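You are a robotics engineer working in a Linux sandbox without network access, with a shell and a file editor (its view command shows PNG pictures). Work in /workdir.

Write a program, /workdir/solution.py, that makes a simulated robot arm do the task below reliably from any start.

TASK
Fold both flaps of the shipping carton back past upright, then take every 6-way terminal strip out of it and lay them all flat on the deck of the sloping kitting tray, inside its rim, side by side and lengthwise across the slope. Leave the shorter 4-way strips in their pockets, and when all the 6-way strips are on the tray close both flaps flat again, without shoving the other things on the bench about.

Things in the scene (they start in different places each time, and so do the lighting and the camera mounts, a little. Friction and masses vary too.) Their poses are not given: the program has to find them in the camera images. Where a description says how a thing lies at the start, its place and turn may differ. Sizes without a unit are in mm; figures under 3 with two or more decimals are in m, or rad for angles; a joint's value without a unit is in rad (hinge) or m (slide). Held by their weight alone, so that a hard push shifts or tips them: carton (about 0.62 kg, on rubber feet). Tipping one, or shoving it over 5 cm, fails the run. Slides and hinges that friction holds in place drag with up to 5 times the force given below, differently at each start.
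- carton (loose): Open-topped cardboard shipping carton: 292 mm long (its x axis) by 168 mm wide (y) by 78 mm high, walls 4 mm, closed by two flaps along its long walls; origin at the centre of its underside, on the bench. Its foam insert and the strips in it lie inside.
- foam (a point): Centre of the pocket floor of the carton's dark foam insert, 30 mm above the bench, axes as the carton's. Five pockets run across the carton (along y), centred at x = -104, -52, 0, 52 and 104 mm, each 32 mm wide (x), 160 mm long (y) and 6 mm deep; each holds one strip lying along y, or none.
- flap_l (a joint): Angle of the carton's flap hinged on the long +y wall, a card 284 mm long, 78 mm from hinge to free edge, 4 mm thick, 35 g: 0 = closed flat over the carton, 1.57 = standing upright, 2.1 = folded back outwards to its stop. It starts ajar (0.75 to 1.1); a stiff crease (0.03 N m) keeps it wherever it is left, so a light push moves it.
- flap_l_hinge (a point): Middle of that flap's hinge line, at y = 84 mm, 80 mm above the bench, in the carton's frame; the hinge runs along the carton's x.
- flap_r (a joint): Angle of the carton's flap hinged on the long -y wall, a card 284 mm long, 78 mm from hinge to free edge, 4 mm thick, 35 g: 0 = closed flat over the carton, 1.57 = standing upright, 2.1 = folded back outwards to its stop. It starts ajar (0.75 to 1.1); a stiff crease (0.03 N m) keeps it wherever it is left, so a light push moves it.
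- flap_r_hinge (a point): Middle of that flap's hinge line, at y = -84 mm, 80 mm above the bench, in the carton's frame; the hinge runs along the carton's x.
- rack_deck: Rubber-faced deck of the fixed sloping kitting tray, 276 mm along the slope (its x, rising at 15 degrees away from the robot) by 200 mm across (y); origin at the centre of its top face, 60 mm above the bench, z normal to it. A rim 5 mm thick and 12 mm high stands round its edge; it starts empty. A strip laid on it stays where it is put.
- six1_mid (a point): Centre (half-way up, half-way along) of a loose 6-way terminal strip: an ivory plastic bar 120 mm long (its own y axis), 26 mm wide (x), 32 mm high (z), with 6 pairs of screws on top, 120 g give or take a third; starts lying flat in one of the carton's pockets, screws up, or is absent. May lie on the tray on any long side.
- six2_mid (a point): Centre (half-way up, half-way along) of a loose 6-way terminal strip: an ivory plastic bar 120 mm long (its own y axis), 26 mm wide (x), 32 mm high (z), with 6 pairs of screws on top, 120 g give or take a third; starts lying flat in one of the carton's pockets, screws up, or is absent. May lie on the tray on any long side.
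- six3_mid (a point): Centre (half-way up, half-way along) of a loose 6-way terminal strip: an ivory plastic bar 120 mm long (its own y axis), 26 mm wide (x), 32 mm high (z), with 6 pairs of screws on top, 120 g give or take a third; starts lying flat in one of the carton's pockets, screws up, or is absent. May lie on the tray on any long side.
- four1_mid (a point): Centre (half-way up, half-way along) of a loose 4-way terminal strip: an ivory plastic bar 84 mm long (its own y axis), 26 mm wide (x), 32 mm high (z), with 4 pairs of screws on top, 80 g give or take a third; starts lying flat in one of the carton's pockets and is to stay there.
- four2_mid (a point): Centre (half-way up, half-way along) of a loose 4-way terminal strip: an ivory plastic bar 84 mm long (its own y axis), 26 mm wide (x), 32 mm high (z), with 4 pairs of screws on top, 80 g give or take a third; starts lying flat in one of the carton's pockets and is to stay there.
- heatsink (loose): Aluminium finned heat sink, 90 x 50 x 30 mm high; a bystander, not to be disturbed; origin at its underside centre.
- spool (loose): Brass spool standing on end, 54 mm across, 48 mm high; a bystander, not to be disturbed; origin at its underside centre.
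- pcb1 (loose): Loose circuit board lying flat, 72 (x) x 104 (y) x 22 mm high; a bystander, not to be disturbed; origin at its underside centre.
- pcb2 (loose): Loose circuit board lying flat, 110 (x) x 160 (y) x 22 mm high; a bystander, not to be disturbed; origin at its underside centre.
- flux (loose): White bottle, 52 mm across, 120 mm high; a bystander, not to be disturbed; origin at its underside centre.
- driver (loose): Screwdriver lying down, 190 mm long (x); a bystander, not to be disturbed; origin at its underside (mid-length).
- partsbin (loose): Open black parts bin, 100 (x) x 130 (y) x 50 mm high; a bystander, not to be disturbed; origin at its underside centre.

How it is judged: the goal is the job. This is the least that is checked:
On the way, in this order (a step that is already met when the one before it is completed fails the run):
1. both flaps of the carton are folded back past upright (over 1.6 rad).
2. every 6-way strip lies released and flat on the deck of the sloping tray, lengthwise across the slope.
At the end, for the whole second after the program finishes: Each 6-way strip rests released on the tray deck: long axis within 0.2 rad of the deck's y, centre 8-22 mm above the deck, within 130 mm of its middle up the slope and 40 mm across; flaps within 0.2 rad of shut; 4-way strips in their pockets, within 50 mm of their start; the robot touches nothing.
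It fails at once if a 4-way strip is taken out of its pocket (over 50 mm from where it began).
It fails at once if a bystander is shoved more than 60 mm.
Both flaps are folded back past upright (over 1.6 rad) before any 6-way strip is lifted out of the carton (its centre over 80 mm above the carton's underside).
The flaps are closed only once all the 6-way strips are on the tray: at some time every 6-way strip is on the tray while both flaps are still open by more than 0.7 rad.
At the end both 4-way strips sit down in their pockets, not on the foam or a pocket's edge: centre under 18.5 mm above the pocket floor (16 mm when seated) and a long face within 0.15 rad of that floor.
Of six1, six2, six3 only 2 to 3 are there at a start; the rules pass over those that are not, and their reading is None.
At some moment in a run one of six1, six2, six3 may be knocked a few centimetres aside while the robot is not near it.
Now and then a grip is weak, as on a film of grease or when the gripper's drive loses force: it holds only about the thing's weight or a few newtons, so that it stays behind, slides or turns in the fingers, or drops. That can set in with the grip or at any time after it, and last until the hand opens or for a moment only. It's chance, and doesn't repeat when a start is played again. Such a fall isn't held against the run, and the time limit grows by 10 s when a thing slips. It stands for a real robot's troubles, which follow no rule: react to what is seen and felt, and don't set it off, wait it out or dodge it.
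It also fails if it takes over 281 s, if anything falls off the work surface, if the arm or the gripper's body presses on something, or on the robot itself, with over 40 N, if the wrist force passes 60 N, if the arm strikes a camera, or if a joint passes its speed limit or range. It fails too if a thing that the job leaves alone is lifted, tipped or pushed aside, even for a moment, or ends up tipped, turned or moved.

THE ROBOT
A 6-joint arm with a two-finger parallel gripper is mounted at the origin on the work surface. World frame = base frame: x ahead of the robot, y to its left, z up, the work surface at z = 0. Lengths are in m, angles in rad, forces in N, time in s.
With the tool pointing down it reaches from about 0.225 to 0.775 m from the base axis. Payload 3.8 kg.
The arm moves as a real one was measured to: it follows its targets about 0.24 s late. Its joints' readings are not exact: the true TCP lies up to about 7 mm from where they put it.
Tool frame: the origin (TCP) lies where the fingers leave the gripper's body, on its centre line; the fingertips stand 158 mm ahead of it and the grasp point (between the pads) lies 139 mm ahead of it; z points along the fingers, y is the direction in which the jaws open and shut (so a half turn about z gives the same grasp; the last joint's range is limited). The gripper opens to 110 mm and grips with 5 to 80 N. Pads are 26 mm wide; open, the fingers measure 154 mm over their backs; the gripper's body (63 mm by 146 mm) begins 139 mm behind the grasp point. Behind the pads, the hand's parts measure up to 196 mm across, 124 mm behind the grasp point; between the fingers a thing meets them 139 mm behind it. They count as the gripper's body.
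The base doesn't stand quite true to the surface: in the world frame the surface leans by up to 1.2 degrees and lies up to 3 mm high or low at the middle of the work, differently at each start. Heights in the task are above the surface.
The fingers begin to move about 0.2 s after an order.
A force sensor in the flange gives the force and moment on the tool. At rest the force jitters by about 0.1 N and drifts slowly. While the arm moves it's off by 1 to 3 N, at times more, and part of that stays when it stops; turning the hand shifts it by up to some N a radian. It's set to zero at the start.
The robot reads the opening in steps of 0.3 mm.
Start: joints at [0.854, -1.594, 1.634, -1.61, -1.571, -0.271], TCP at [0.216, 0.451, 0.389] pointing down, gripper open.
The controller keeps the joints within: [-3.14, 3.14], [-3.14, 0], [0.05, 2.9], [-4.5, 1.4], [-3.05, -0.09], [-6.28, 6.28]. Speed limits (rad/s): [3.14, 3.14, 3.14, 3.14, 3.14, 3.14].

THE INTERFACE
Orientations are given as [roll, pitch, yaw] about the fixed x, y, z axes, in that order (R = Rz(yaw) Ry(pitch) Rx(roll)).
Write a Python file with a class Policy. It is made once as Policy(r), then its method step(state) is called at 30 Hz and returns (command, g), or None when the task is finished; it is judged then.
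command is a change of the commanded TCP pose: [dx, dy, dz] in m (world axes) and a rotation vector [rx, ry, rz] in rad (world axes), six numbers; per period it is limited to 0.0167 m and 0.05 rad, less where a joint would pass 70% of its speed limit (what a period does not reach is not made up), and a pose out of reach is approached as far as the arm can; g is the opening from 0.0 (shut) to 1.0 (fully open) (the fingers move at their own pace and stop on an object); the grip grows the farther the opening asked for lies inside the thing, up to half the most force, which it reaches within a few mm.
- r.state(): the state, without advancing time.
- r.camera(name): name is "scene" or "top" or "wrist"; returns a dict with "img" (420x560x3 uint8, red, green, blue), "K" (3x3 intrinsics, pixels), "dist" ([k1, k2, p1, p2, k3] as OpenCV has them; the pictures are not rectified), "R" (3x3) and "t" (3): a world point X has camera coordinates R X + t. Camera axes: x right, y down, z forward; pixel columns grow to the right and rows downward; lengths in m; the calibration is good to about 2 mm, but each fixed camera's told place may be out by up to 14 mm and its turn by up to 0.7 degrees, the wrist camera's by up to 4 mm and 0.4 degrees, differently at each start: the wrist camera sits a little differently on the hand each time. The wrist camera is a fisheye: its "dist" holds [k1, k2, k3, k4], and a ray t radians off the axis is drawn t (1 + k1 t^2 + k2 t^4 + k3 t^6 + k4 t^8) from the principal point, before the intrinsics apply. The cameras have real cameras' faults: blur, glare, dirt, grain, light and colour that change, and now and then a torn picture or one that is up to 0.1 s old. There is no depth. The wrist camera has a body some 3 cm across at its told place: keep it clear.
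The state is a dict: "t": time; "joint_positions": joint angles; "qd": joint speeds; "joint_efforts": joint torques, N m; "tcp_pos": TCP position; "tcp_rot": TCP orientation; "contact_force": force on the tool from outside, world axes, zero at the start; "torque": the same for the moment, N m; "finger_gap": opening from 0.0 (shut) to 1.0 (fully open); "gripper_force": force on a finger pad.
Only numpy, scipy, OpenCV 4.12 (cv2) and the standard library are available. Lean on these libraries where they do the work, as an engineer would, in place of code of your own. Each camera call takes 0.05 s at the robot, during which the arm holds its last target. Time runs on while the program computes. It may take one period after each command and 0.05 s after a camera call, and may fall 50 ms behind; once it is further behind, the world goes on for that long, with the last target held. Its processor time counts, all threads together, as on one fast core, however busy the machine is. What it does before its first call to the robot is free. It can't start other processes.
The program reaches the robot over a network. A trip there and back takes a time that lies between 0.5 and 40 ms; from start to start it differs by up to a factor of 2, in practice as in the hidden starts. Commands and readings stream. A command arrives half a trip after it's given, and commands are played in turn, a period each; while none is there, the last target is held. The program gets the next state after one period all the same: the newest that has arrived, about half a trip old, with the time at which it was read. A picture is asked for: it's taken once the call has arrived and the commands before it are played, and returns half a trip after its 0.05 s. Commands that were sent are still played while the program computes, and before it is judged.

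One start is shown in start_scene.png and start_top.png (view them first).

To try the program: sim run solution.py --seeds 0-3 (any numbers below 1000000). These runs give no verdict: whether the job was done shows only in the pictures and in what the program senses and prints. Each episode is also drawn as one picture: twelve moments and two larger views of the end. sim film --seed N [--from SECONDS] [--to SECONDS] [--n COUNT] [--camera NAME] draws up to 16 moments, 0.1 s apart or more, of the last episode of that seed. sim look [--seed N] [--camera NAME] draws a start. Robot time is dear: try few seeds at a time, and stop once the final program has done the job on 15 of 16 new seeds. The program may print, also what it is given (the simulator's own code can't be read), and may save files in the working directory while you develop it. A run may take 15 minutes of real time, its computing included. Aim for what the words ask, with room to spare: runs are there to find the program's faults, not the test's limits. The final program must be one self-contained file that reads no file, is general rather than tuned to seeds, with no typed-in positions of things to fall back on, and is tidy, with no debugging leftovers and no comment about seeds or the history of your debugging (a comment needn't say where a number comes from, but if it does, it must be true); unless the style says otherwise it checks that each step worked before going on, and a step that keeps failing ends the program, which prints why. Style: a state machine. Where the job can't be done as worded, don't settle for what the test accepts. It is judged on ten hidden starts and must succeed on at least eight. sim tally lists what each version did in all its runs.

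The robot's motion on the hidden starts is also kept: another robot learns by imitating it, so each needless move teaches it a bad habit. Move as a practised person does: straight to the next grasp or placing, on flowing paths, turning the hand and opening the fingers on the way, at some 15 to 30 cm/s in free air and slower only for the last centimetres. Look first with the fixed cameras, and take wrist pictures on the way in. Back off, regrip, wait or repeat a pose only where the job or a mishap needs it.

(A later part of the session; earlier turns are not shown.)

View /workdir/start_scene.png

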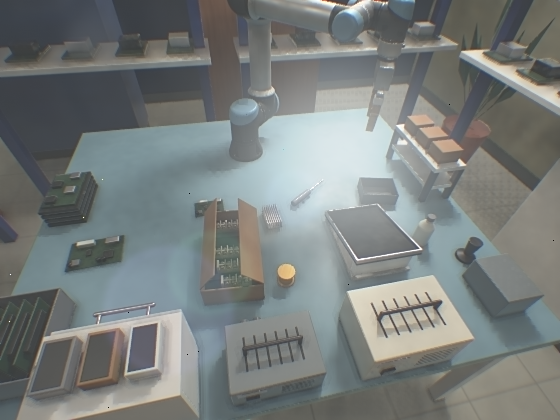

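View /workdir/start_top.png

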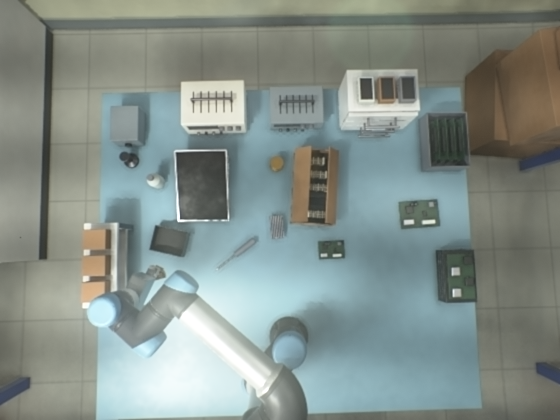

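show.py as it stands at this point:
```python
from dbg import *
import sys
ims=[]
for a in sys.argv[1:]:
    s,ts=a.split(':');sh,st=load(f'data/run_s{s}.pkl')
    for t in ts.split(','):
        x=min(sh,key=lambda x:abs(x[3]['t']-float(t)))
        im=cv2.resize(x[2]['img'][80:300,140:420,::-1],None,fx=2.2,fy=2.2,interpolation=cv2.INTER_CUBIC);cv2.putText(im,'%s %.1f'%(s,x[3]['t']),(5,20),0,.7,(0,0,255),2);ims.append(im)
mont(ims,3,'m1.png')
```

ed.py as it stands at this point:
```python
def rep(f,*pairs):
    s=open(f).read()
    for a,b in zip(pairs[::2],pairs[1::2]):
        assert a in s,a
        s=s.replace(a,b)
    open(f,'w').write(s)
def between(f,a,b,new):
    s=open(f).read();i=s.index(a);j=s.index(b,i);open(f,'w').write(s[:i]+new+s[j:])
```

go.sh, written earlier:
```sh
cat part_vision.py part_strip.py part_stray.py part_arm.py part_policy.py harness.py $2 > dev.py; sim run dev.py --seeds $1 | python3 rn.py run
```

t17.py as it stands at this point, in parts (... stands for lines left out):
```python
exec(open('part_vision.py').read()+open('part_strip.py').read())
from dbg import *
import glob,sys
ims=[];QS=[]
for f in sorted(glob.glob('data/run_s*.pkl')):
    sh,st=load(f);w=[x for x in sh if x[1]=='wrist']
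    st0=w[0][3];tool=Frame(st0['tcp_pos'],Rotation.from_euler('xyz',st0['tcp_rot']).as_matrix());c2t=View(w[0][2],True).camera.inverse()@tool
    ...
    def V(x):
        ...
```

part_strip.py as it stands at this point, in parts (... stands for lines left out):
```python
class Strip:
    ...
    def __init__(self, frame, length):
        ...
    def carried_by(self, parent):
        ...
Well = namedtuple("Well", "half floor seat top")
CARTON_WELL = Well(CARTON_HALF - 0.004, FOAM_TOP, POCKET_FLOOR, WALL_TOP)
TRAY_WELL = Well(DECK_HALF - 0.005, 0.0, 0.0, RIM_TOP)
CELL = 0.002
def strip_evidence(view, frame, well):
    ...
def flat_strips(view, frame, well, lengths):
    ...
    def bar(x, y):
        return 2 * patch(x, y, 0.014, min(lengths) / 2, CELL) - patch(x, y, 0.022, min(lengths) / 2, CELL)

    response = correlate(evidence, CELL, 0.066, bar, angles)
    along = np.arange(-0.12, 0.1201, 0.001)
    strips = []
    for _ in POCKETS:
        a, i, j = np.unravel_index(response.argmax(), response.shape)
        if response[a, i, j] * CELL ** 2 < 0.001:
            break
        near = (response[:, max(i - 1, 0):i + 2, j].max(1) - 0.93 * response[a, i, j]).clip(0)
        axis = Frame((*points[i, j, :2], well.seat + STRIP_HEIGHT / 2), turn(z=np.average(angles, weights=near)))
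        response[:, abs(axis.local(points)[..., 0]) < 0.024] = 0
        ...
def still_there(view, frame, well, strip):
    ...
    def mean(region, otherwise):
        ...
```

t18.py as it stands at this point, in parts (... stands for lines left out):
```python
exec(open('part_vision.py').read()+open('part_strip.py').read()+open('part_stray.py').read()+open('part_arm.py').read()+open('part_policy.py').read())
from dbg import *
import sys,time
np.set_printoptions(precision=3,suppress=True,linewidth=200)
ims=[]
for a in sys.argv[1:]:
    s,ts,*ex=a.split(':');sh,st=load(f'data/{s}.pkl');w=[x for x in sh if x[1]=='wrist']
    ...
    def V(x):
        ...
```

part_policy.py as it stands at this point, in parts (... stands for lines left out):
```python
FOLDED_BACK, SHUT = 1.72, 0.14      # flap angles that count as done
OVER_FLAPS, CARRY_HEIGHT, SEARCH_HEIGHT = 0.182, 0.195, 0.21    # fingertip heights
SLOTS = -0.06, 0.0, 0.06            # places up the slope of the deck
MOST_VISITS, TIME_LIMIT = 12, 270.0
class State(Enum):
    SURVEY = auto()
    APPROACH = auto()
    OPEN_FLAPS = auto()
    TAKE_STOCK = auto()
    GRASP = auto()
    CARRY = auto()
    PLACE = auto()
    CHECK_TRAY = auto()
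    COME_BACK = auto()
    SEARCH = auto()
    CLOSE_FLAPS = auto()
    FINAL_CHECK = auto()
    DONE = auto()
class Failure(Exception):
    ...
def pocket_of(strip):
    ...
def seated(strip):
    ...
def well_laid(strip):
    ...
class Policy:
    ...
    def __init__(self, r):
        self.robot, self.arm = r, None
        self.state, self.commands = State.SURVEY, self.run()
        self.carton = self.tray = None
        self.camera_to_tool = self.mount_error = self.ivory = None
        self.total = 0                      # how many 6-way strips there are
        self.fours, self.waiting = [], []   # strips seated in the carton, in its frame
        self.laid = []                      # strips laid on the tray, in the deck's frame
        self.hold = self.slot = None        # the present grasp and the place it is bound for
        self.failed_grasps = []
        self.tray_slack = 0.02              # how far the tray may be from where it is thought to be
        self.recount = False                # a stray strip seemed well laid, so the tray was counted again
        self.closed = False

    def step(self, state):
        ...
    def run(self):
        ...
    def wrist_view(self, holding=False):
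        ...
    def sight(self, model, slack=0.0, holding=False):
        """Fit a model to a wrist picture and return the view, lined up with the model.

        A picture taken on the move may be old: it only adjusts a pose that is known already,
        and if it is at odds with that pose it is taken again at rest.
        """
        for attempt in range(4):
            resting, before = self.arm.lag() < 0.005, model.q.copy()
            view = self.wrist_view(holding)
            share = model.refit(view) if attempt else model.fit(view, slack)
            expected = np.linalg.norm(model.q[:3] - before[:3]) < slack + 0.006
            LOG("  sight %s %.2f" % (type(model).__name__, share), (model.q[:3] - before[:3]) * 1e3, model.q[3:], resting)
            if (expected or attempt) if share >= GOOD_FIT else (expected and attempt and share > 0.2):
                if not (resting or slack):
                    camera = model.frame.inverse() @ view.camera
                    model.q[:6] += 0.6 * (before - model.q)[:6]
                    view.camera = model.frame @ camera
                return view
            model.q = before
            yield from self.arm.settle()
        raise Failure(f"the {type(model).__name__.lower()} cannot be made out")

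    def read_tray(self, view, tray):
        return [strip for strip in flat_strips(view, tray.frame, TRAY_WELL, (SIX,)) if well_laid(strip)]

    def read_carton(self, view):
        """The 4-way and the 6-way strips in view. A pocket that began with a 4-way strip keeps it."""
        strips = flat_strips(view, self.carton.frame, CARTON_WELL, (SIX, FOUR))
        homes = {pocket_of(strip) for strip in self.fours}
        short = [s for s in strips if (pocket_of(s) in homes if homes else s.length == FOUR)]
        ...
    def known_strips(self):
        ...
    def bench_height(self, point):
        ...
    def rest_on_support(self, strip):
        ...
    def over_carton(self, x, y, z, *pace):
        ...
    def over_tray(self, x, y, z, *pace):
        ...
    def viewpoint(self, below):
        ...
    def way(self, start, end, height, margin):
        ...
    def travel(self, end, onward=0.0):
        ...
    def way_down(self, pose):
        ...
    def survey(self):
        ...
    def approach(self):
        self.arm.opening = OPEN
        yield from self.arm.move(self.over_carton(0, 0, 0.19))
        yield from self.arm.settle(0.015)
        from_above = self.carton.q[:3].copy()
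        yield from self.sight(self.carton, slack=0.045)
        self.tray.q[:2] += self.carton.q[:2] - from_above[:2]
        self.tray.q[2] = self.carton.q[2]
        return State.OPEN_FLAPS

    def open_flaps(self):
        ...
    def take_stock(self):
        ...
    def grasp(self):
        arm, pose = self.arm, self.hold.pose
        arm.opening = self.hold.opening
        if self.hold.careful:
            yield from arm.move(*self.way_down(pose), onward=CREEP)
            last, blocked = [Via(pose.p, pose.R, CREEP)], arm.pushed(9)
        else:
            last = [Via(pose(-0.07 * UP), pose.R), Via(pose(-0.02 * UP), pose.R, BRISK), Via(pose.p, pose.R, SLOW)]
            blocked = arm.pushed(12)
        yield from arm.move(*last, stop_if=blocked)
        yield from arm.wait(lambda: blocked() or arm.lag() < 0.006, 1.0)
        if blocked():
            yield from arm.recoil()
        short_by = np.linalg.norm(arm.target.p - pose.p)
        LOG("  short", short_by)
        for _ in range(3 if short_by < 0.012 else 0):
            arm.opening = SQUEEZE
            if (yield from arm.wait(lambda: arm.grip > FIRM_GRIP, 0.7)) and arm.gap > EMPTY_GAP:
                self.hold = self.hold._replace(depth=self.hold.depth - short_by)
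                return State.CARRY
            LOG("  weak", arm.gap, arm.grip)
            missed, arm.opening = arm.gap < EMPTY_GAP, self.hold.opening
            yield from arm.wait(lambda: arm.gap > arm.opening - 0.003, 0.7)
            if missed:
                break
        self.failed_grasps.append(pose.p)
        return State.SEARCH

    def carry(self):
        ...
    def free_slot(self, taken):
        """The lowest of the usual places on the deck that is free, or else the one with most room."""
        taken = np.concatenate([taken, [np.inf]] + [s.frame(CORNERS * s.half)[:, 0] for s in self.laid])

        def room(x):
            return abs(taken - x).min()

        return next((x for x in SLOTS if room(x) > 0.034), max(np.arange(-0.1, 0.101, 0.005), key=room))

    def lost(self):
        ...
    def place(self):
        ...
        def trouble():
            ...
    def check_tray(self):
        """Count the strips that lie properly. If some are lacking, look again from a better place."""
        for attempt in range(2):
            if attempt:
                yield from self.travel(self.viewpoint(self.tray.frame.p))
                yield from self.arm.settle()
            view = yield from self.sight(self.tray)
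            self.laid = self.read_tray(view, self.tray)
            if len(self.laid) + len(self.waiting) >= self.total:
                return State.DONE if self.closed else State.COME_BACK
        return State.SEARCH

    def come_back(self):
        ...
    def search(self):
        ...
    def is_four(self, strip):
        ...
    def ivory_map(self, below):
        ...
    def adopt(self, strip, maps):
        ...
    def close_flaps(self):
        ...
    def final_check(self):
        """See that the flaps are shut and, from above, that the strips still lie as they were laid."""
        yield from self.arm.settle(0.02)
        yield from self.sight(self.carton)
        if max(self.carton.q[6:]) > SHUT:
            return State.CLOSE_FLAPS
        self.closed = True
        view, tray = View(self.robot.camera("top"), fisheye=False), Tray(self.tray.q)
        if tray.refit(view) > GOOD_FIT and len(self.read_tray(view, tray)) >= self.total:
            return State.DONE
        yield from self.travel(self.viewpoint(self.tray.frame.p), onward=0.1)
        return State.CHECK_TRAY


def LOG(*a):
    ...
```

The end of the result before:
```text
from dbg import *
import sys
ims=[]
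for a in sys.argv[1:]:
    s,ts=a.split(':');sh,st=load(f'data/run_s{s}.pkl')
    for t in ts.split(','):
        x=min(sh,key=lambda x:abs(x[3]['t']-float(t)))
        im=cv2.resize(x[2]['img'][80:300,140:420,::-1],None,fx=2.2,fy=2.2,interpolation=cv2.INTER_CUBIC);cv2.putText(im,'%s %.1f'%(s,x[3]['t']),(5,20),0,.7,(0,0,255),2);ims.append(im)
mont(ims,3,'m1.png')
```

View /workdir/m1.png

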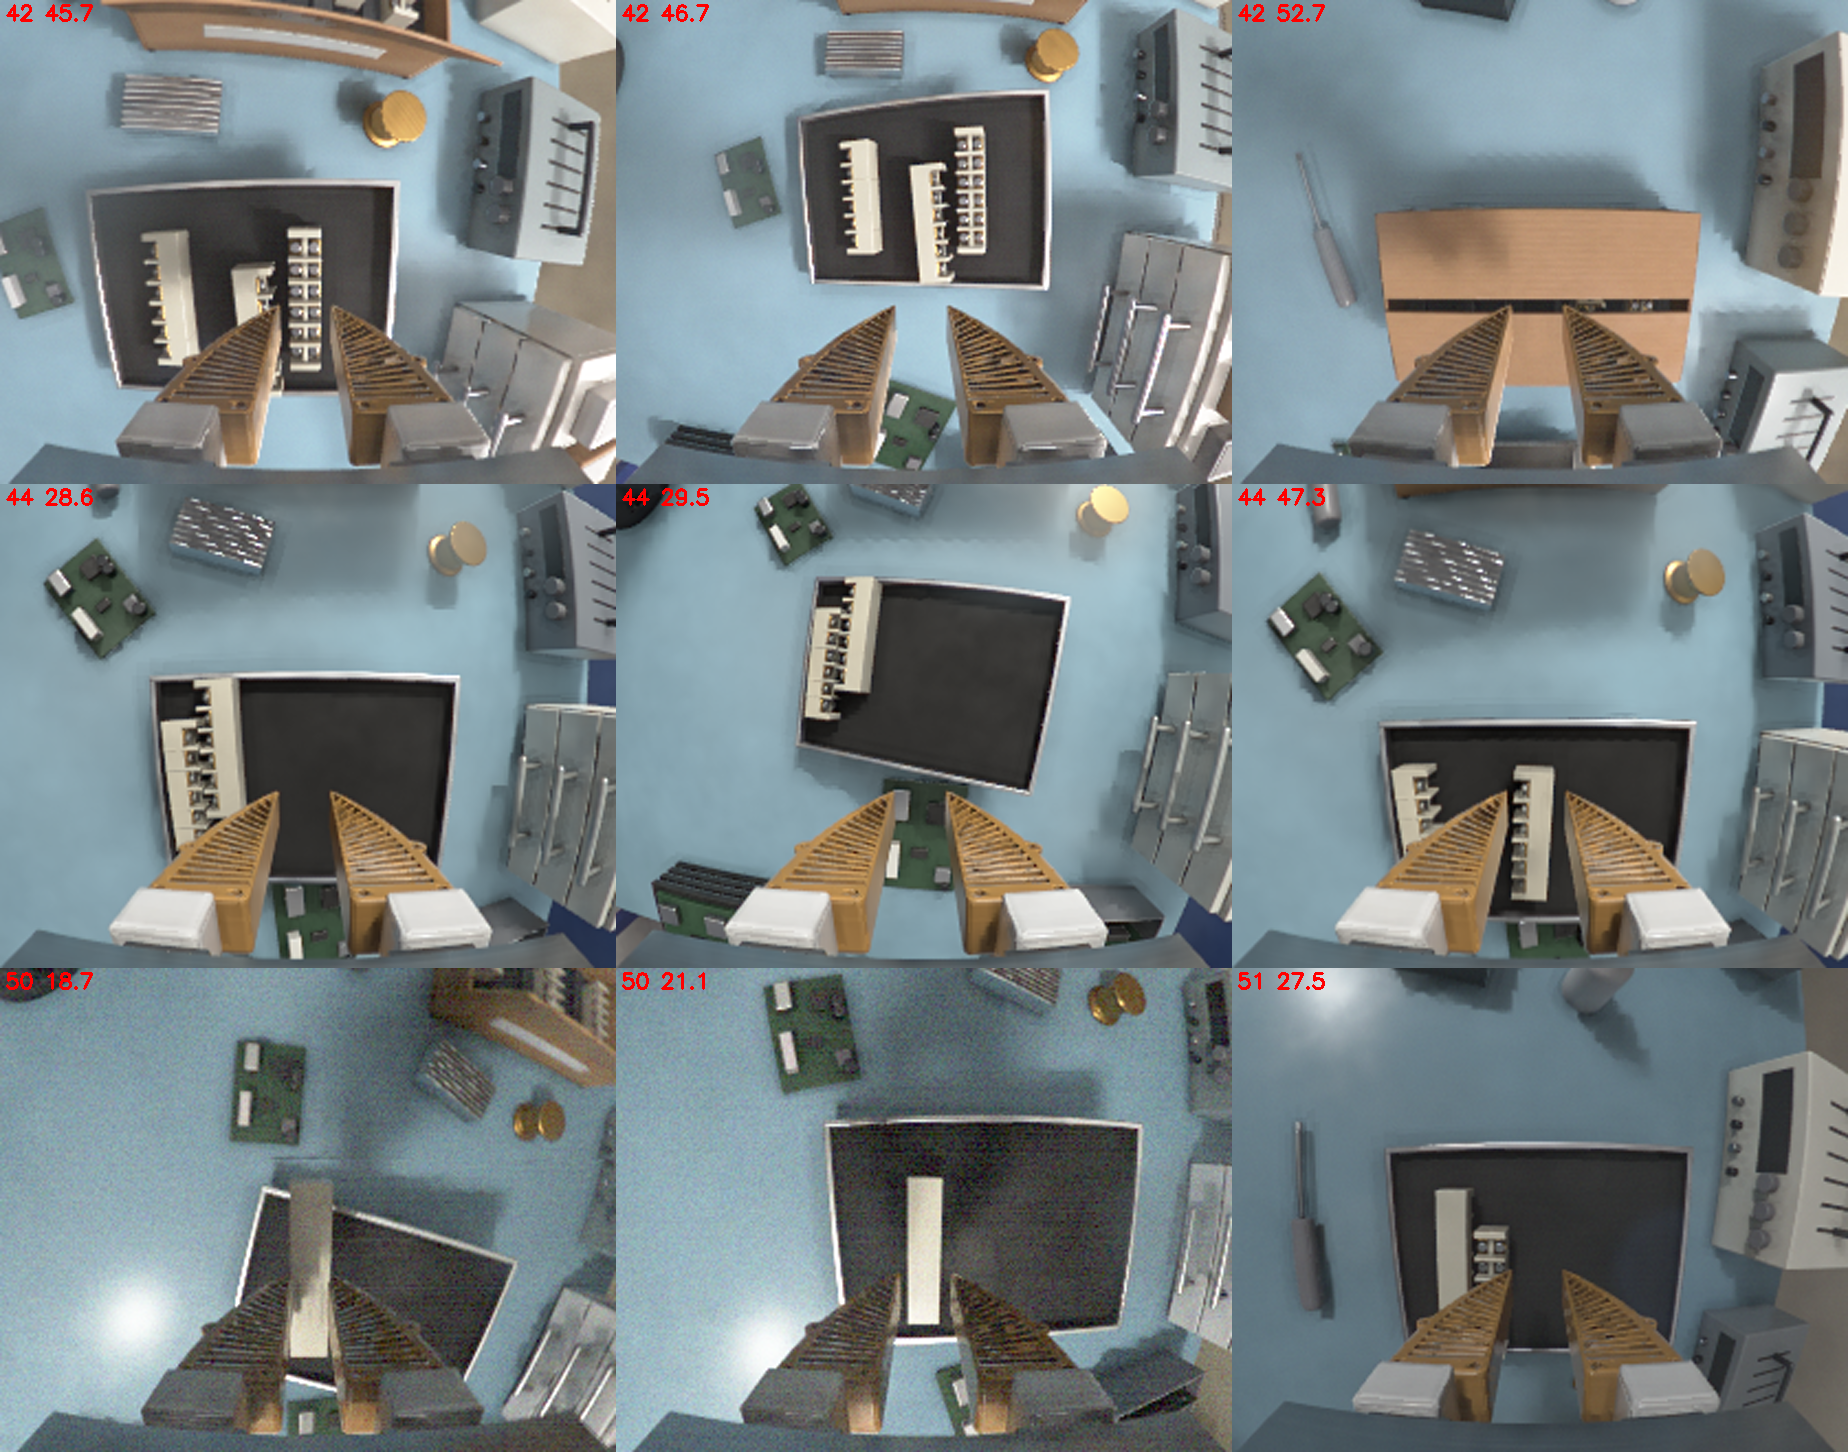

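```bash
cd /workdir && awk '/^seed 42/,/^seed 44/' last.txt | sed -n 30,56p; python3 show.py 42:27.2,28.8,36.6,39.0,43.9,45.7; sim film --seed 42 --from 32 --to 39 --n 12 --camera wrist
```

View /workdir/m1.png

```text
    21.2 COME_BACK
      sight Carton 1.00 [1.159 2.177 0.991] [ 0.002 -0.009  0.046  1.908  2.022] False
         ('still', np.float32(1.0000008), np.float32(1.000001), np.float32(-0.99999905), np.float32(-0.999999))
    22.5 GRASP
      short 0.0
    24.1 CARRY
    INJECT 1.28 of 2.86
    A strip has slipped out of the fingers.
    25.9 SEARCH
         0.896514 ('fit', array([ 0.42 , -0.087,  0.027,  1.574, -0.042]), np.float64(0.77), array([0.988, 0.972], dtype=float32))
      stray [ 0.422 -0.09   1.613]
      adopt [-0.114  0.132 -0.015] [-0.161 -0.193  0.015]
         ('grasp', array([0.016, 0.   , 0.006, 0.217, 0.044]), np.float64(-8.2))
    28.9 GRASP
      short 0.0
    34.4 CARRY
      sight Tray 1.00 [0.609 0.292 0.077] [ 0.001 -0.     0.082] False
      slot 0.0
    36.6 PLACE
    39.0 CHECK_TRAY
      sight Tray 1.00 [ 0.344  0.545 -0.235] [0.002 0.    0.085] False
         120 x1 y-3 a-0.01 r0.00 q0.89 m0| 120 x-67 y1 a-0.02 r0.00 q0.82 m0|
    39.0 COME_BACK
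      sight Carton 1.00 [1.089 2.139 2.027] [ 0.003 -0.007  0.046  1.912  2.031] False
         ('still', np.float32(1.0000008), np.float32(1.000001), np.float32(-0.99999905), np.float32(-0.9820731))
    40.4 GRASP
      short 0.0
picture: /workdir/pics/part_0_42.png
```

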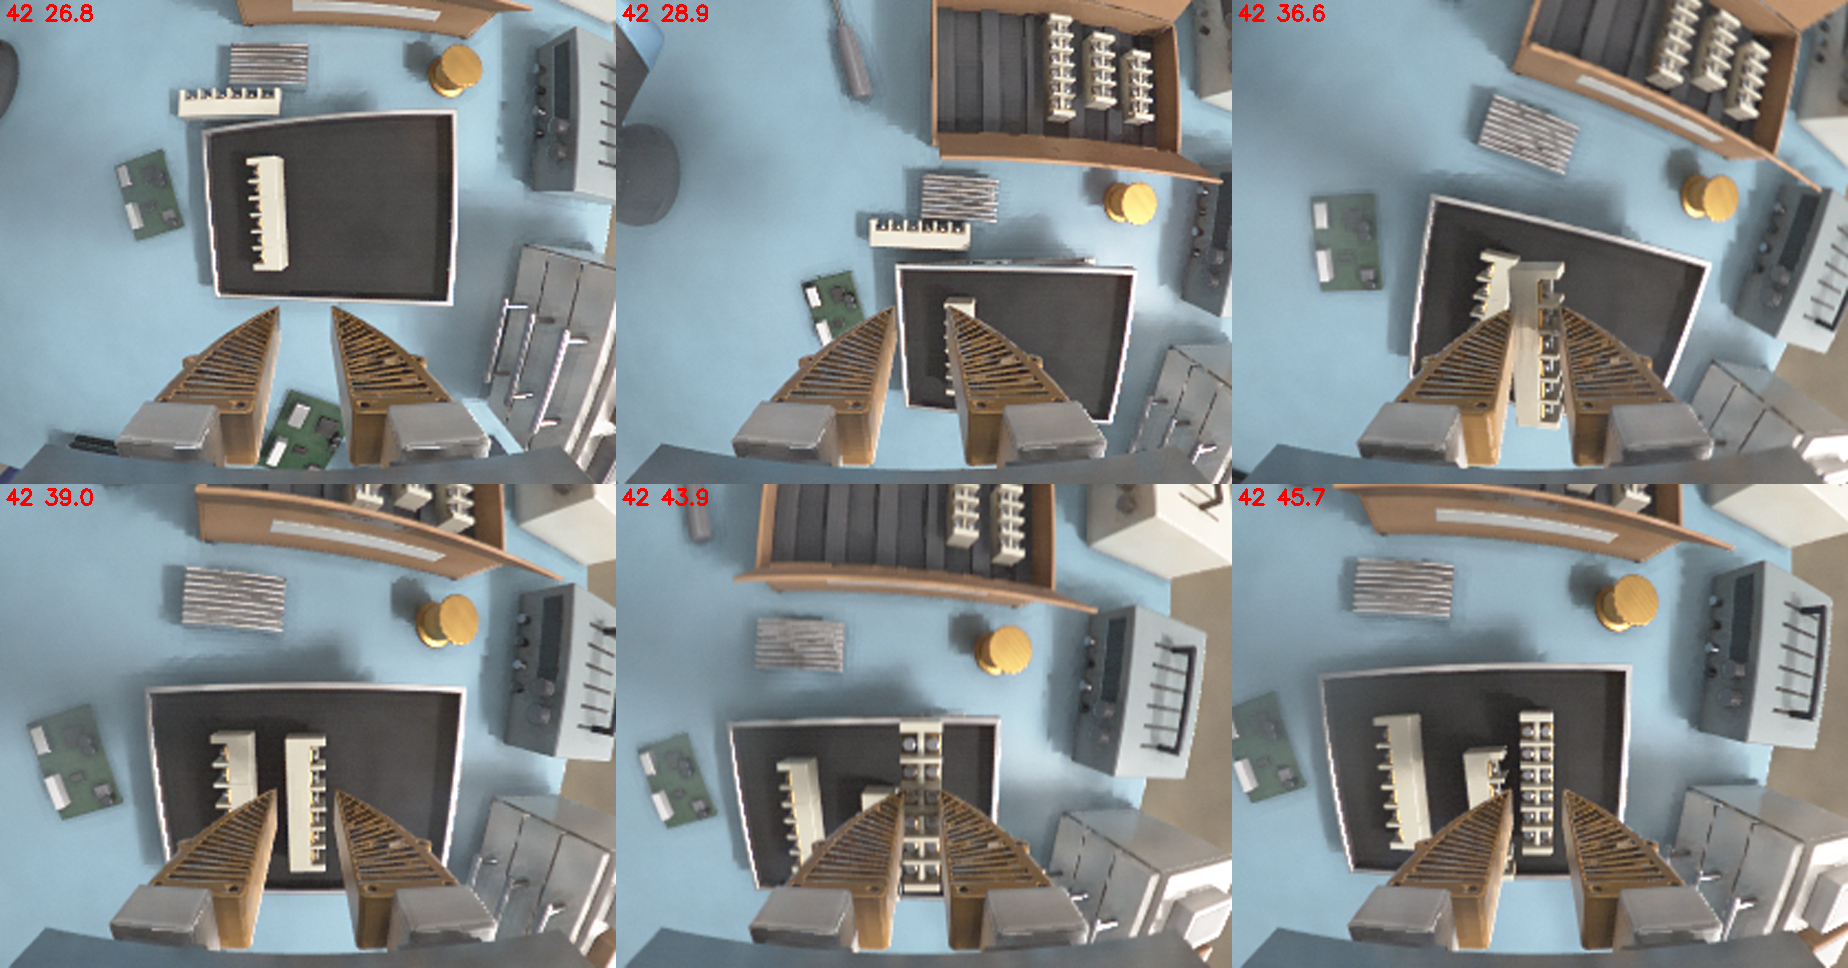

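```bash
cd /workdir && python3 - <<'E'
from ed import *
rep('part_strip.py',"[..., 0]) < 0.024] = 0","[..., 0]) < 0.029] = 0")
rep('part_policy.py',
"share = model.refit(view) if attempt else model.fit(view, slack)","share = model.refit(view) if attempt else model.fit(view, search=2 * slack)",
"slack=0.045)","slack=0.0225)",
"self.tray_slack = 0.02  ","self.tray_slack = 0.0075",
"""    def read_tray(self, view, tray):
        return [strip for strip in flat_strips(view, tray.frame, TRAY_WELL, (SIX,)) if well_laid(strip)]
""","""    def tray_from_above(self):
        \"\"\"The strips that the top camera shows on the tray: none if the arm hides it.\"\"\"
        view, tray = View(self.robot.camera("top"), fisheye=False), Tray(self.tray.q)
        return flat_strips(view, tray.frame, TRAY_WELL, (SIX,)) if tray.refit(view) > GOOD_FIT else []
""",
"self.laid = self.read_tray(view, self.tray)","self.laid = list(filter(well_laid, flat_strips(view, self.tray.frame, TRAY_WELL, (SIX,))))",
"""        view, tray = View(self.robot.camera("top"), fisheye=False), Tray(self.tray.q)
        if tray.refit(view) > GOOD_FIT and len(self.read_tray(view, tray)) >= self.total:
""","""        if sum(map(well_laid, self.tray_from_above())) >= self.total:
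""",
"""            arm.opening = SQUEEZE
""","""            arm.opening = SQUEEZE
            yield arm.command(arm.target)
            if self.laid:       # while the fingers close, see whether anything on the tray has been knocked
                self.in_the_way = self.laid + self.tray_from_above()
                LOG("  above", [round(s.frame.p[0] * 1e3) for s in self.in_the_way])
""",
"for s in self.laid])\n\n        def room","for s in self.in_the_way])\n\n        def room",
"""        self.hold = self.slot = None ""","""        self.in_the_way = []                # where strips have lately been seen there
        self.hold = self.slot = None """,
"""            yield arm.command(arm.target)
            if self.laid:       # while the fingers close, see whether anything on the tray has been knocked
                self.in_the_way = self.laid + self.tray_from_above()
""","""            yield arm.command(arm.target)
            # While the fingers close, see whether anything on the tray has been knocked.
            self.in_the_way = self.laid + self.tray_from_above() if self.laid else []
""",
"""                LOG("  above",""","""            LOG("  above",""")
E
python3 t17.py | tail -5; bash go.sh 60,61,62,63
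```

```text
s50 4.466 4.4.6 4.6.. 6.4..
s51 664.4 ..4.4
s6 6464. 6464. .464. .464. .46..
[(0.64, 7, 's50', 30.0), (0.67, 28, 's6', 6.5), (0.72, 14, 's46', 11.1), (0.75, 21, 's46', 11.1), (0.77, 26, 's44', 10.7), (0.78, 2, 's50', 42.0), (0.8, 3, 's23', 27.6), (0.8, 17, 's6', 15.5), (0.81, 3, 's50', 42.0), (0.81, 9, 's50', 30.0)]
[(0.82, 1, 's42', 48.0), (0.82, 2, 's4', 28.8), (0.88, 2, 's40', 23.3), (0.78, 2, 's50', 42.0), (0.8, 3, 's23', 27.6), (0.86, 3, 's46', 39.4), (0.81, 3, 's50', 42.0), (0.87, 6, 's31', 27.5), (0.64, 7, 's50', 30.0), (0.86, 8, 's30', 11.9)]

seed 60: ran (28.63 s, 0.08 s of it whil{'wrist_N': 6.07, 'joint_speed': 0.28}
    SU0.0 AP0.0 OPfla3.5 TAsto6.6 GR6.8 [above []] CA8.6 <T 0.00 3> PL11.2 CHtra13.1 CObac13.1 GR14.8 [above [-61, -59]] CA16.4 PL18.6 CHtra20.5 CObac20.5 CLfla22.6 FIche27.2 [Done: 2 six-way strips lie on the tray and the carton is closed.]
seed 61: ran (28.53 s, 0.09 s of it whil{'wrist_N': 5.99, 'joint_speed': 0.27}
    SU0.0 AP0.0 OPfla3.1 TAsto6.2 GR6.3 [above []] CA8.0 PL10.4 CHtra12.2 CObac12.2 GR14.3 [above [-61, -61]] CA15.8 PL18.3 CHtra20.2 CObac20.2 CLfla22.4 FIche27.1 [Done: 2 six-way strips lie on the tray and the carton is closed.]
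seed 62: ran (26.85 s, 0.08 s of it whil{'wrist_N': 7.09, 'joint_speed': 0.27}
    SU0.0 AP0.0 OPfla3.0 TAsto6.0 GR6.1 [above []] CA8.0 <T 1.00 7> PL10.0 CHtra11.9 CObac11.9 GR13.4 [above [-61, -59]] CA14.9 PL17.0 CHtra18.9 CObac18.9 CLfla20.8 FIche25.4 [Done: 2 six-way strips lie on the tray and the carton is closed.]
seed 63: ran (64.54 s, 0.67 s of it whil{'wrist_N': 26.68, 'joint_speed': 0.33}
    SU0.0 AP0.0 OPfla3.5 TAsto6.5 GR6.6 [above []] CA8.3 PL10.7 CHtra12.6 <T 0.72 1> CObac12.6 GR14.5 [above [-61, -65]] CA16.0 [A strip has slipped out of the fingers.] SE16.4 [0.84297943 ('fit', ([ 0.593, -0.221,  0.057,  0.007, -0.072]), (0.74), ([0.979, 0.907], dtype=float32))] [stray [ 0.595 -0.223  0.042]] [adopt [ 0.03 -0.46 -0.02] [ 0.052 -0.008  0.049]] [('grasp', ([ 0.004, -0.   ,  0.007, -0.041,  0.047]), (-0.4))] GR19.6 [above [-61, -65]] CA23.9 [A strip has slipped out of the fingers.] SE24.4 [0.88527083 ('fit', ([ 0.596, -0.223,  0.058,  0.009,  0.155]), (0.74), ([0.986, 0.833], dtype=float32))] [stray [ 0.594 -0.222  0.042]] [adopt [ 0.032 -0.462 -0.022] [ 0.055 -0.01   0.049]] [('grasp', ([ 0.   , -0.   ,  0.007, -0.073,  0.046]), (-0.0))] GR27.5 [above [-61, -111]] CA31.9 <T 0.50 1> PL34.5 CHtra37.0 <T 0.50 1> <T 0.47 2> <T 0.53 1> SE37.9 [0.73936576 ('fit', ([ 0.469,  0.219,  0.067, -0.209, -0.092]), (0.71), ([0.948, 0.605], dtype=float32))] [stray [ 0.462  0.225 -0.272]] [adopt [-0.114 -0.029  0.015] [-0.068  0.431  0.047]] [('grasp', ([-0.003,  0.   ,  0.004,  0.212,  0.051]), (-4.0))] GR41.0 [above [-3]] CA45.2 PL46.1 CHtra48.6 CObac48.6 GR50.5 [above [-63, 3, -3, -71]] CA52.0 PL54.3 CHtra56.2 CObac56.2 CLfla58.5 FIche63.1 [Done: 3 six-way strips lie on the tray and the carton is closed.]
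60 [[8.7, 'CARRY', 8]]
61 [[8.0, 'CARRY', 9]]
62 [[4.0, 'OPEN_FLAPS', 9], [8.1, 'CARRY', 8]]
63 [[36.1, 'PLACE', 30]]
```

```bash
cd /workdir && cat t7.py; python3 t7.py data/run_s63.pkl 15.4 16.7; python3 t7.py data/run_s63.pkl 23.2 24.6; awk '/^seed 60/,/^seed 61/' last.txt | sed -n 8,22p;  python3 show.py 60:10.8,11.2 63:12.6,19.6,34.5,37.0,37.8,48.6,56.2
```

View /workdir/m1.png

```text
from dbg import *
import sys
from scipy.spatial.transform import Rotation
np.set_printoptions(precision=1,suppress=True,linewidth=150)
sh,st=load(sys.argv[1])
for _,s,o,tp,n in st:
    if o is None: continue
    tip=s['tcp_pos']+Rotation.from_euler('xyz',s['tcp_rot']).as_matrix()[:,2]*.158
    if any(float(a)<=s['t']<=float(b) for a,b in zip(sys.argv[2::2],sys.argv[3::2])): print('%.2f'%s['t'],tip*1e3,(tp-tip)*1e3,s['contact_force'],'gap %.1f %.1f F %.1f'%(s['finger_gap']*110,o[1]*110,s['gripper_force']),n)
15.40 [ 594.3 -222.1   79.7] [ -0.3  -0.  -24.1] [ 0.   1.3 -0.5] gap 36.0 36.0 F 0.0 State.GRASP
15.43 [ 594.2 -222.1   76.1] [ -0.3  -0.  -22.8] [0.  1.5 0.1] gap 36.0 36.0 F 0.0 State.GRASP
15.47 [ 594.2 -222.1   72.9] [ -0.3  -0.  -21.8] [ 1.1  1.1 -0.4] gap 36.0 36.0 F 0.0 State.GRASP
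15.50 [ 594.2 -222.2   69.8] [ -0.2   0.  -20.1] [0.9 0.4 0.1] gap 36.0 36.0 F 0.0 State.GRASP
15.53 [ 594.1 -222.1   66.9] [ -0.2  -0.  -17.9] [0.3 0.5 0.1] gap 36.0 36.0 F 0.0 State.GRASP
15.57 [ 594.1 -222.2   64.2] [ -0.2   0.  -15.2] [-0.   1.   0.1] gap 36.0 36.0 F 0.0 State.GRASP
15.60 [ 594.1 -222.1   61.6] [ -0.1  -0.  -12.6] [ 0.3  0.6 -0.3] gap 36.0 36.0 F 0.0 State.GRASP
15.63 [ 594.  -222.1   59.2] [ -0.1  -0.  -10.2] [-0.1  0.7 -1. ] gap 36.0 36.0 F 0.0 State.GRASP
15.67 [ 594.  -222.1   57.2] [-0.  -0.  -8.2] [-0.5  0.5 -0.3] gap 36.0 36.0 F 0.0 State.GRASP
15.70 [ 593.9 -222.1   55.4] [-0.  -0.  -6.4] [-0.9  0.3 -0.8] gap 36.0 36.0 F 0.0 State.GRASP
15.73 [ 594.  -222.1   54. ] [-0.  -0.  -5.1] [-1.   0.6  0.1] gap 36.0 14.0 F 0.0 State.GRASP
15.77 [ 593.9 -222.1   52.9] [ 0.  -0.  -3.9] [-0.6  1.8  0. ] gap 36.0 14.0 F 0.0 State.GRASP
15.85 [ 593.9 -222.1   51. ] [ 0. -0. -2.] [-0.6  0.6 -0.4] gap 36.0 14.0 F 0.0 State.GRASP
15.88 [ 593.9 -222.1   50.5] [ 0.  -0.  -1.6] [-0.7  0.7 -0.2] gap 36.0 14.0 F 0.0 State.GRASP
15.92 [ 593.9 -222.1   50.2] [ 0.1 -0.1 -1.2] [-0.3  0.4 -0.2] gap 36.0 14.0 F 0.0 State.GRASP
15.95 [ 593.9 -222.1   49.9] [ 0.  -0.  -0.9] [-0.7  0.8  0. ] gap 34.4 14.0 F 0.0 State.GRASP
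15.98 [ 593.9 -222.1   49.7] [ 0.  -0.  -0.7] [-0.5  1.1 -0.2] gap 26.8 14.0 F 0.3 State.GRASP
16.02 [ 593.9 -222.2   49.6] [0.  0.  0.1] [-1.2  1.   3.5] gap 23.7 14.0 F 40.0 State.CARRY
16.05 [ 593.9 -222.2   49.5] [0.  0.  1.6] [-2.   1.7  4.6] gap 23.7 14.0 F 40.0 State.CARRY
16.08 [ 593.9 -222.2   49.6] [-0.   0.   4.3] [-1.7  1.7  4.9] gap 23.7 14.0 F 40.0 State.CARRY
16.12 [ 594.  -222.2   49.6] [-0.   0.   8.1] [-1.6  1.3  3.9] gap 23.7 14.0 F 40.0 State.CARRY
16.15 [ 593.9 -222.1   49.6] [-0.  -0.  12.8] [-0.2  0.9 -0.3] gap 23.7 14.0 F 40.0 State.CARRY
16.18 [ 593.9 -222.1   49.8] [ 0.1 -0.  17.5] [-0.4  0.7 -2. ] gap 23.0 14.0 F 40.5 State.CARRY
16.22 [ 593.8 -222.    50.4] [ 0.2 -0.1 21.8] [-0.4  0.7 -2.2] gap 24.6 14.0 F 13.5 State.CARRY
16.25 [ 593.7 -222.    51.6] [ 0.3 -0.1 25.6] [-0.4  0.7 -2.6] gap 24.9 14.0 F 9.6 State.CARRY
16.28 [ 593.7 -222.    53.5] [ 0.3 -0.1 28.9] [-0.2  1.1 -2.7] gap 24.9 14.0 F 8.8 State.CARRY
16.32 [ 593.7 -222.    55.9] [ 0.2 -0.1 32.7] [-0.6  1.6 -2.4] gap 24.9 14.0 F 8.6 State.CARRY
16.35 [ 593.8 -222.    58.8] [ 0.2 -0.  37.1] [-0.9  1.  -2. ] gap 24.6 14.0 F 8.5 State.CARRY
16.38 [ 593.8 -222.1   62.2] [ 0.2  0.  42.1] [-0.4  0.5 -2.4] gap 24.0 14.0 F 8.5 State.CARRY
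16.42 [ 593.9 -222.1   66. ] [ 0.2  0.1 47.5] [-0.5 -0.1 -2.8] gap 23.0 14.0 F 8.4 State.CARRY
16.45 [ 593.9 -222.1   70.2] [ 0.1  0.1 43.9] [-0.5  0.3 -1.1] gap 19.6 36.0 F 0.0 State.SEARCH
16.48 [ 594.  -222.2   75.1] [ 0.   0.1 40.5] [ 0.3 -0.1 -0.9] gap 16.7 36.0 F 0.0 State.SEARCH
16.52 [ 594.1 -222.2   80.5] [-0.   0.1 37.7] [-0.2  0.1  0.6] gap 15.5 36.0 F 0.0 State.SEARCH
16.55 [ 594.3 -222.2   86.2] [-0.2  0.2 35.9] [-0.8 -0.7  1.1] gap 14.8 36.0 F 0.0 State.SEARCH
16.58 [ 594.4 -222.3   91.6] [-0.4  0.3 35.3] [-0.9  0.8  2. ] gap 14.2 36.0 F 0.0 State.SEARCH
16.62 [ 594.5 -222.3   96.5] [-0.5  0.3 36.3] [-1.   1.3  0.9] gap 14.2 36.0 F 0.0 State.SEARCH
16.65 [ 594.5 -222.4  101.1] [-0.4  0.4 38.8] [-0.6  1.2  0.1] gap 14.2 36.0 F 0.0 State.SEARCH
16.68 [ 594.4 -222.3  105.4] [-0.4  0.3 42.6] [-0.4  1.  -0.4] gap 18.9 36.0 F 0.0 State.SEARCH
23.20 [ 593.3 -217.1   59.5] [ 0.  -0.  -4.8] [-0.4  0.4  1.1] gap 46.7 46.6 F 0.0 State.GRASP
23.23 [ 593.3 -217.1   58.9] [ 0.   0.  -4.8] [0.  0.4 0.2] gap 46.7 46.6 F 0.0 State.GRASP
23.27 [ 593.3 -217.1   58.3] [ 0.  -0.  -4.8] [-0.3  0.3  0.3] gap 46.7 46.6 F 0.0 State.GRASP
23.30 [ 593.3 -217.1   57.8] [-0.   0.  -4.8] [-0.4  0.3  0.4] gap 46.7 46.6 F 0.0 State.GRASP
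23.33 [ 593.3 -217.1   57.2] [-0.  -0.  -4.8] [0.  0.9 0.7] gap 46.7 46.6 F 0.0 State.GRASP
23.37 [ 593.3 -217.1   56.5] [ 0.  -0.  -4.8] [0.3 1.  0.7] gap 46.7 46.6 F 0.0 State.GRASP
23.40 [ 593.3 -217.1   55.9] [ 0.  -0.  -4.8] [-0.3  0.8  0.6] gap 46.7 46.6 F 0.0 State.GRASP
23.43 [ 593.3 -217.1   55.4] [ 0.   0.  -4.8] [-0.4  1.2  0.2] gap 46.7 46.6 F 0.0 State.GRASP
23.47 [ 593.3 -217.1   54.8] [ 0.  -0.  -4.8] [-0.8  0.8  0.4] gap 46.7 46.6 F 0.0 State.GRASP
23.50 [ 593.3 -217.1   54.2] [-0.  -0.  -4.8] [-0.5  0.5  0.9] gap 46.7 46.6 F 0.0 State.GRASP
23.53 [ 593.3 -217.1   53.6] [-0.  -0.  -4.5] [-0.4  0.8  0.4] gap 46.7 46.6 F 0.0 State.GRASP
23.57 [ 593.3 -217.1   53. ] [ 0.  -0.  -4.2] [-0.   0.9  0.4] gap 46.7 46.6 F 0.0 State.GRASP
23.60 [ 593.3 -217.1   52.4] [ 0.   0.  -3.9] [-0.2  0.8  0.5] gap 46.7 46.6 F 0.0 State.GRASP
23.63 [ 593.3 -217.1   51.8] [ 0.   0.  -3.3] [-0.1  1.5 -0.1] gap 46.7 14.0 F 0.0 State.GRASP
23.67 [ 593.3 -217.1   51.3] [ 0.  -0.  -2.8] [-0.6  1.4  0. ] gap 46.7 14.0 F 0.0 State.GRASP
23.75 [ 593.2 -217.1   50.2] [ 0.  -0.  -1.6] [-0.4  0.9 -0.3] gap 46.7 14.0 F 0.0 State.GRASP
23.78 [ 593.2 -217.    49.8] [ 0.  -0.1 -1.2] [-0.5  1.3  0.1] gap 46.7 14.0 F 0.0 State.GRASP
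23.82 [ 593.2 -217.1   49.5] [ 0.1 -0.  -1. ] [-0.3  0.7 -0.1] gap 46.7 14.0 F 0.0 State.GRASP
23.85 [ 593.2 -217.1   49.3] [ 0.  -0.  -0.8] [-0.3  1.   0.1] gap 45.1 14.0 F 0.0 State.GRASP
23.88 [ 593.2 -217.1   49.1] [ 0.1 -0.  -0.6] [0.  1.  0.2] gap 37.6 14.0 F 0.0 State.GRASP
23.92 [ 593.3 -217.1   49. ] [ 0.  -0.  -0.5] [-0.4  0.8  0.1] gap 27.1 14.0 F 1.6 State.GRASP
23.95 [ 593.3 -217.1   48.9] [0.  0.  0.4] [-0.8  1.   3.3] gap 23.0 14.0 F 40.0 State.CARRY
23.98 [ 593.3 -217.1   48.9] [0.  0.  1.8] [-1.7  1.2  3.5] gap 23.0 14.0 F 40.0 State.CARRY
24.02 [ 593.3 -217.1   48.9] [-0.   0.   4.6] [-1.8  1.3  4.5] gap 23.0 14.0 F 40.0 State.CARRY
24.05 [ 593.3 -217.1   48.9] [-0.   0.   8.4] [-1.5  1.2  3.3] gap 23.0 14.0 F 40.0 State.CARRY
24.08 [ 593.2 -217.1   49. ] [ 0.1 -0.  13.1] [-0.7  0.8  0.8] gap 23.0 14.0 F 39.9 State.CARRY
24.12 [ 593.2 -217.    49.3] [ 0.1 -0.  17.8] [-1.2  0.9 -0.1] gap 23.4 14.0 F 29.7 State.CARRY
24.15 [ 593.1 -217.    50. ] [ 0.2 -0.1 22. ] [-0.9  0.5 -1.8] gap 24.9 14.0 F 9.6 State.CARRY
24.18 [ 593.1 -217.    51.2] [ 0.2 -0.1 25.8] [-0.7  0.4 -0.9] gap 25.2 14.0 F 6.5 State.CARRY
24.22 [ 593.1 -217.    53.1] [ 0.2 -0.1 29.2] [-0.8  0.8 -1. ] gap 25.2 14.0 F 5.9 State.CARRY
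24.25 [ 593.1 -217.    55.6] [ 0.2 -0.1 33.1] [-0.8  0.8 -1.1] gap 25.2 14.0 F 5.7 State.CARRY
24.28 [ 593.1 -217.    58.5] [ 0.2 -0.1 37.6] [-0.4  1.3 -1.5] gap 24.9 14.0 F 5.7 State.CARRY
24.32 [ 593.2 -217.    61.9] [ 0.1 -0.1 42.7] [ 0.4  0.3 -1.2] gap 24.6 14.0 F 5.6 State.CARRY
24.35 [ 593.2 -217.1   65.8] [ 0.  -0.  48.1] [ 0.2  0.4 -1.4] gap 23.7 14.0 F 5.6 State.CARRY
24.38 [ 593.2 -217.1   70.1] [ 0.   0.  53.1] [ 0.6  1.1 -1.1] gap 20.2 14.0 F 0.1 State.CARRY
24.42 [ 593.3 -217.1   75. ] [-0.1  0.  48.9] [-0.2 -0.1 -1.8] gap 17.0 36.0 F 0.0 State.SEARCH
24.45 [ 593.4 -217.2   80.5] [-0.1  0.1 44.8] [-1.1  0.4 -0.7] gap 15.5 36.0 F 0.0 State.SEARCH
24.48 [ 593.5 -217.2   86.7] [-0.2  0.1 41.3] [1.  0.3 0.2] gap 14.8 36.0 F 0.0 State.SEARCH
24.52 [ 593.7 -217.3   93. ] [-0.4  0.2 38.7] [ 0.7  0.2 -0.3] gap 14.5 36.0 F 0.0 State.SEARCH
24.55 [ 593.8 -217.5   99.1] [-0.6  0.4 37.5] [0.4 0.3 0.3] gap 14.2 36.0 F 0.0 State.SEARCH
24.58 [ 593.9 -217.5  104.5] [-0.6  0.5 38. ] [ 0.4 -0.5  0.2] gap 14.2 36.0 F 0.0 State.SEARCH
    6.6 TAKE_STOCK
      sight Carton 0.98 [ 0.213  0.002 -0.921] [-0.007 -0.008  0.113  1.912  1.933] True
         84 x52 y-12 a0.03 r0.00 q0.88 m24| 120 x-0 y-1 a-0.02 r0.00 q0.91 m50| 84 x106 y12 a-0.00 r0.00 q0.84 m22| 120 x-106 y4 a-0.02 r0.00 q0.90 m44|
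    6.8 GRASP
      short 0.0
      above []
    8.6 CARRY
      sight Tray 0.00 [ 2.184  1.619 -1.475] [-0.001 -0.002  0.145] False
      sight Tray 1.00 [1.641 1.105 1.533] [ 0.001 -0.001  0.144] True
      slot -0.06
    11.2 PLACE
    13.1 CHECK_TRAY
      sight Tray 1.00 [ 0.075  0.375 -0.567] [ 0.003 -0.     0.144] False
         120 x-61 y-2 a0.00 r0.00 q0.90 m0|
    13.1 COME_BACK
```

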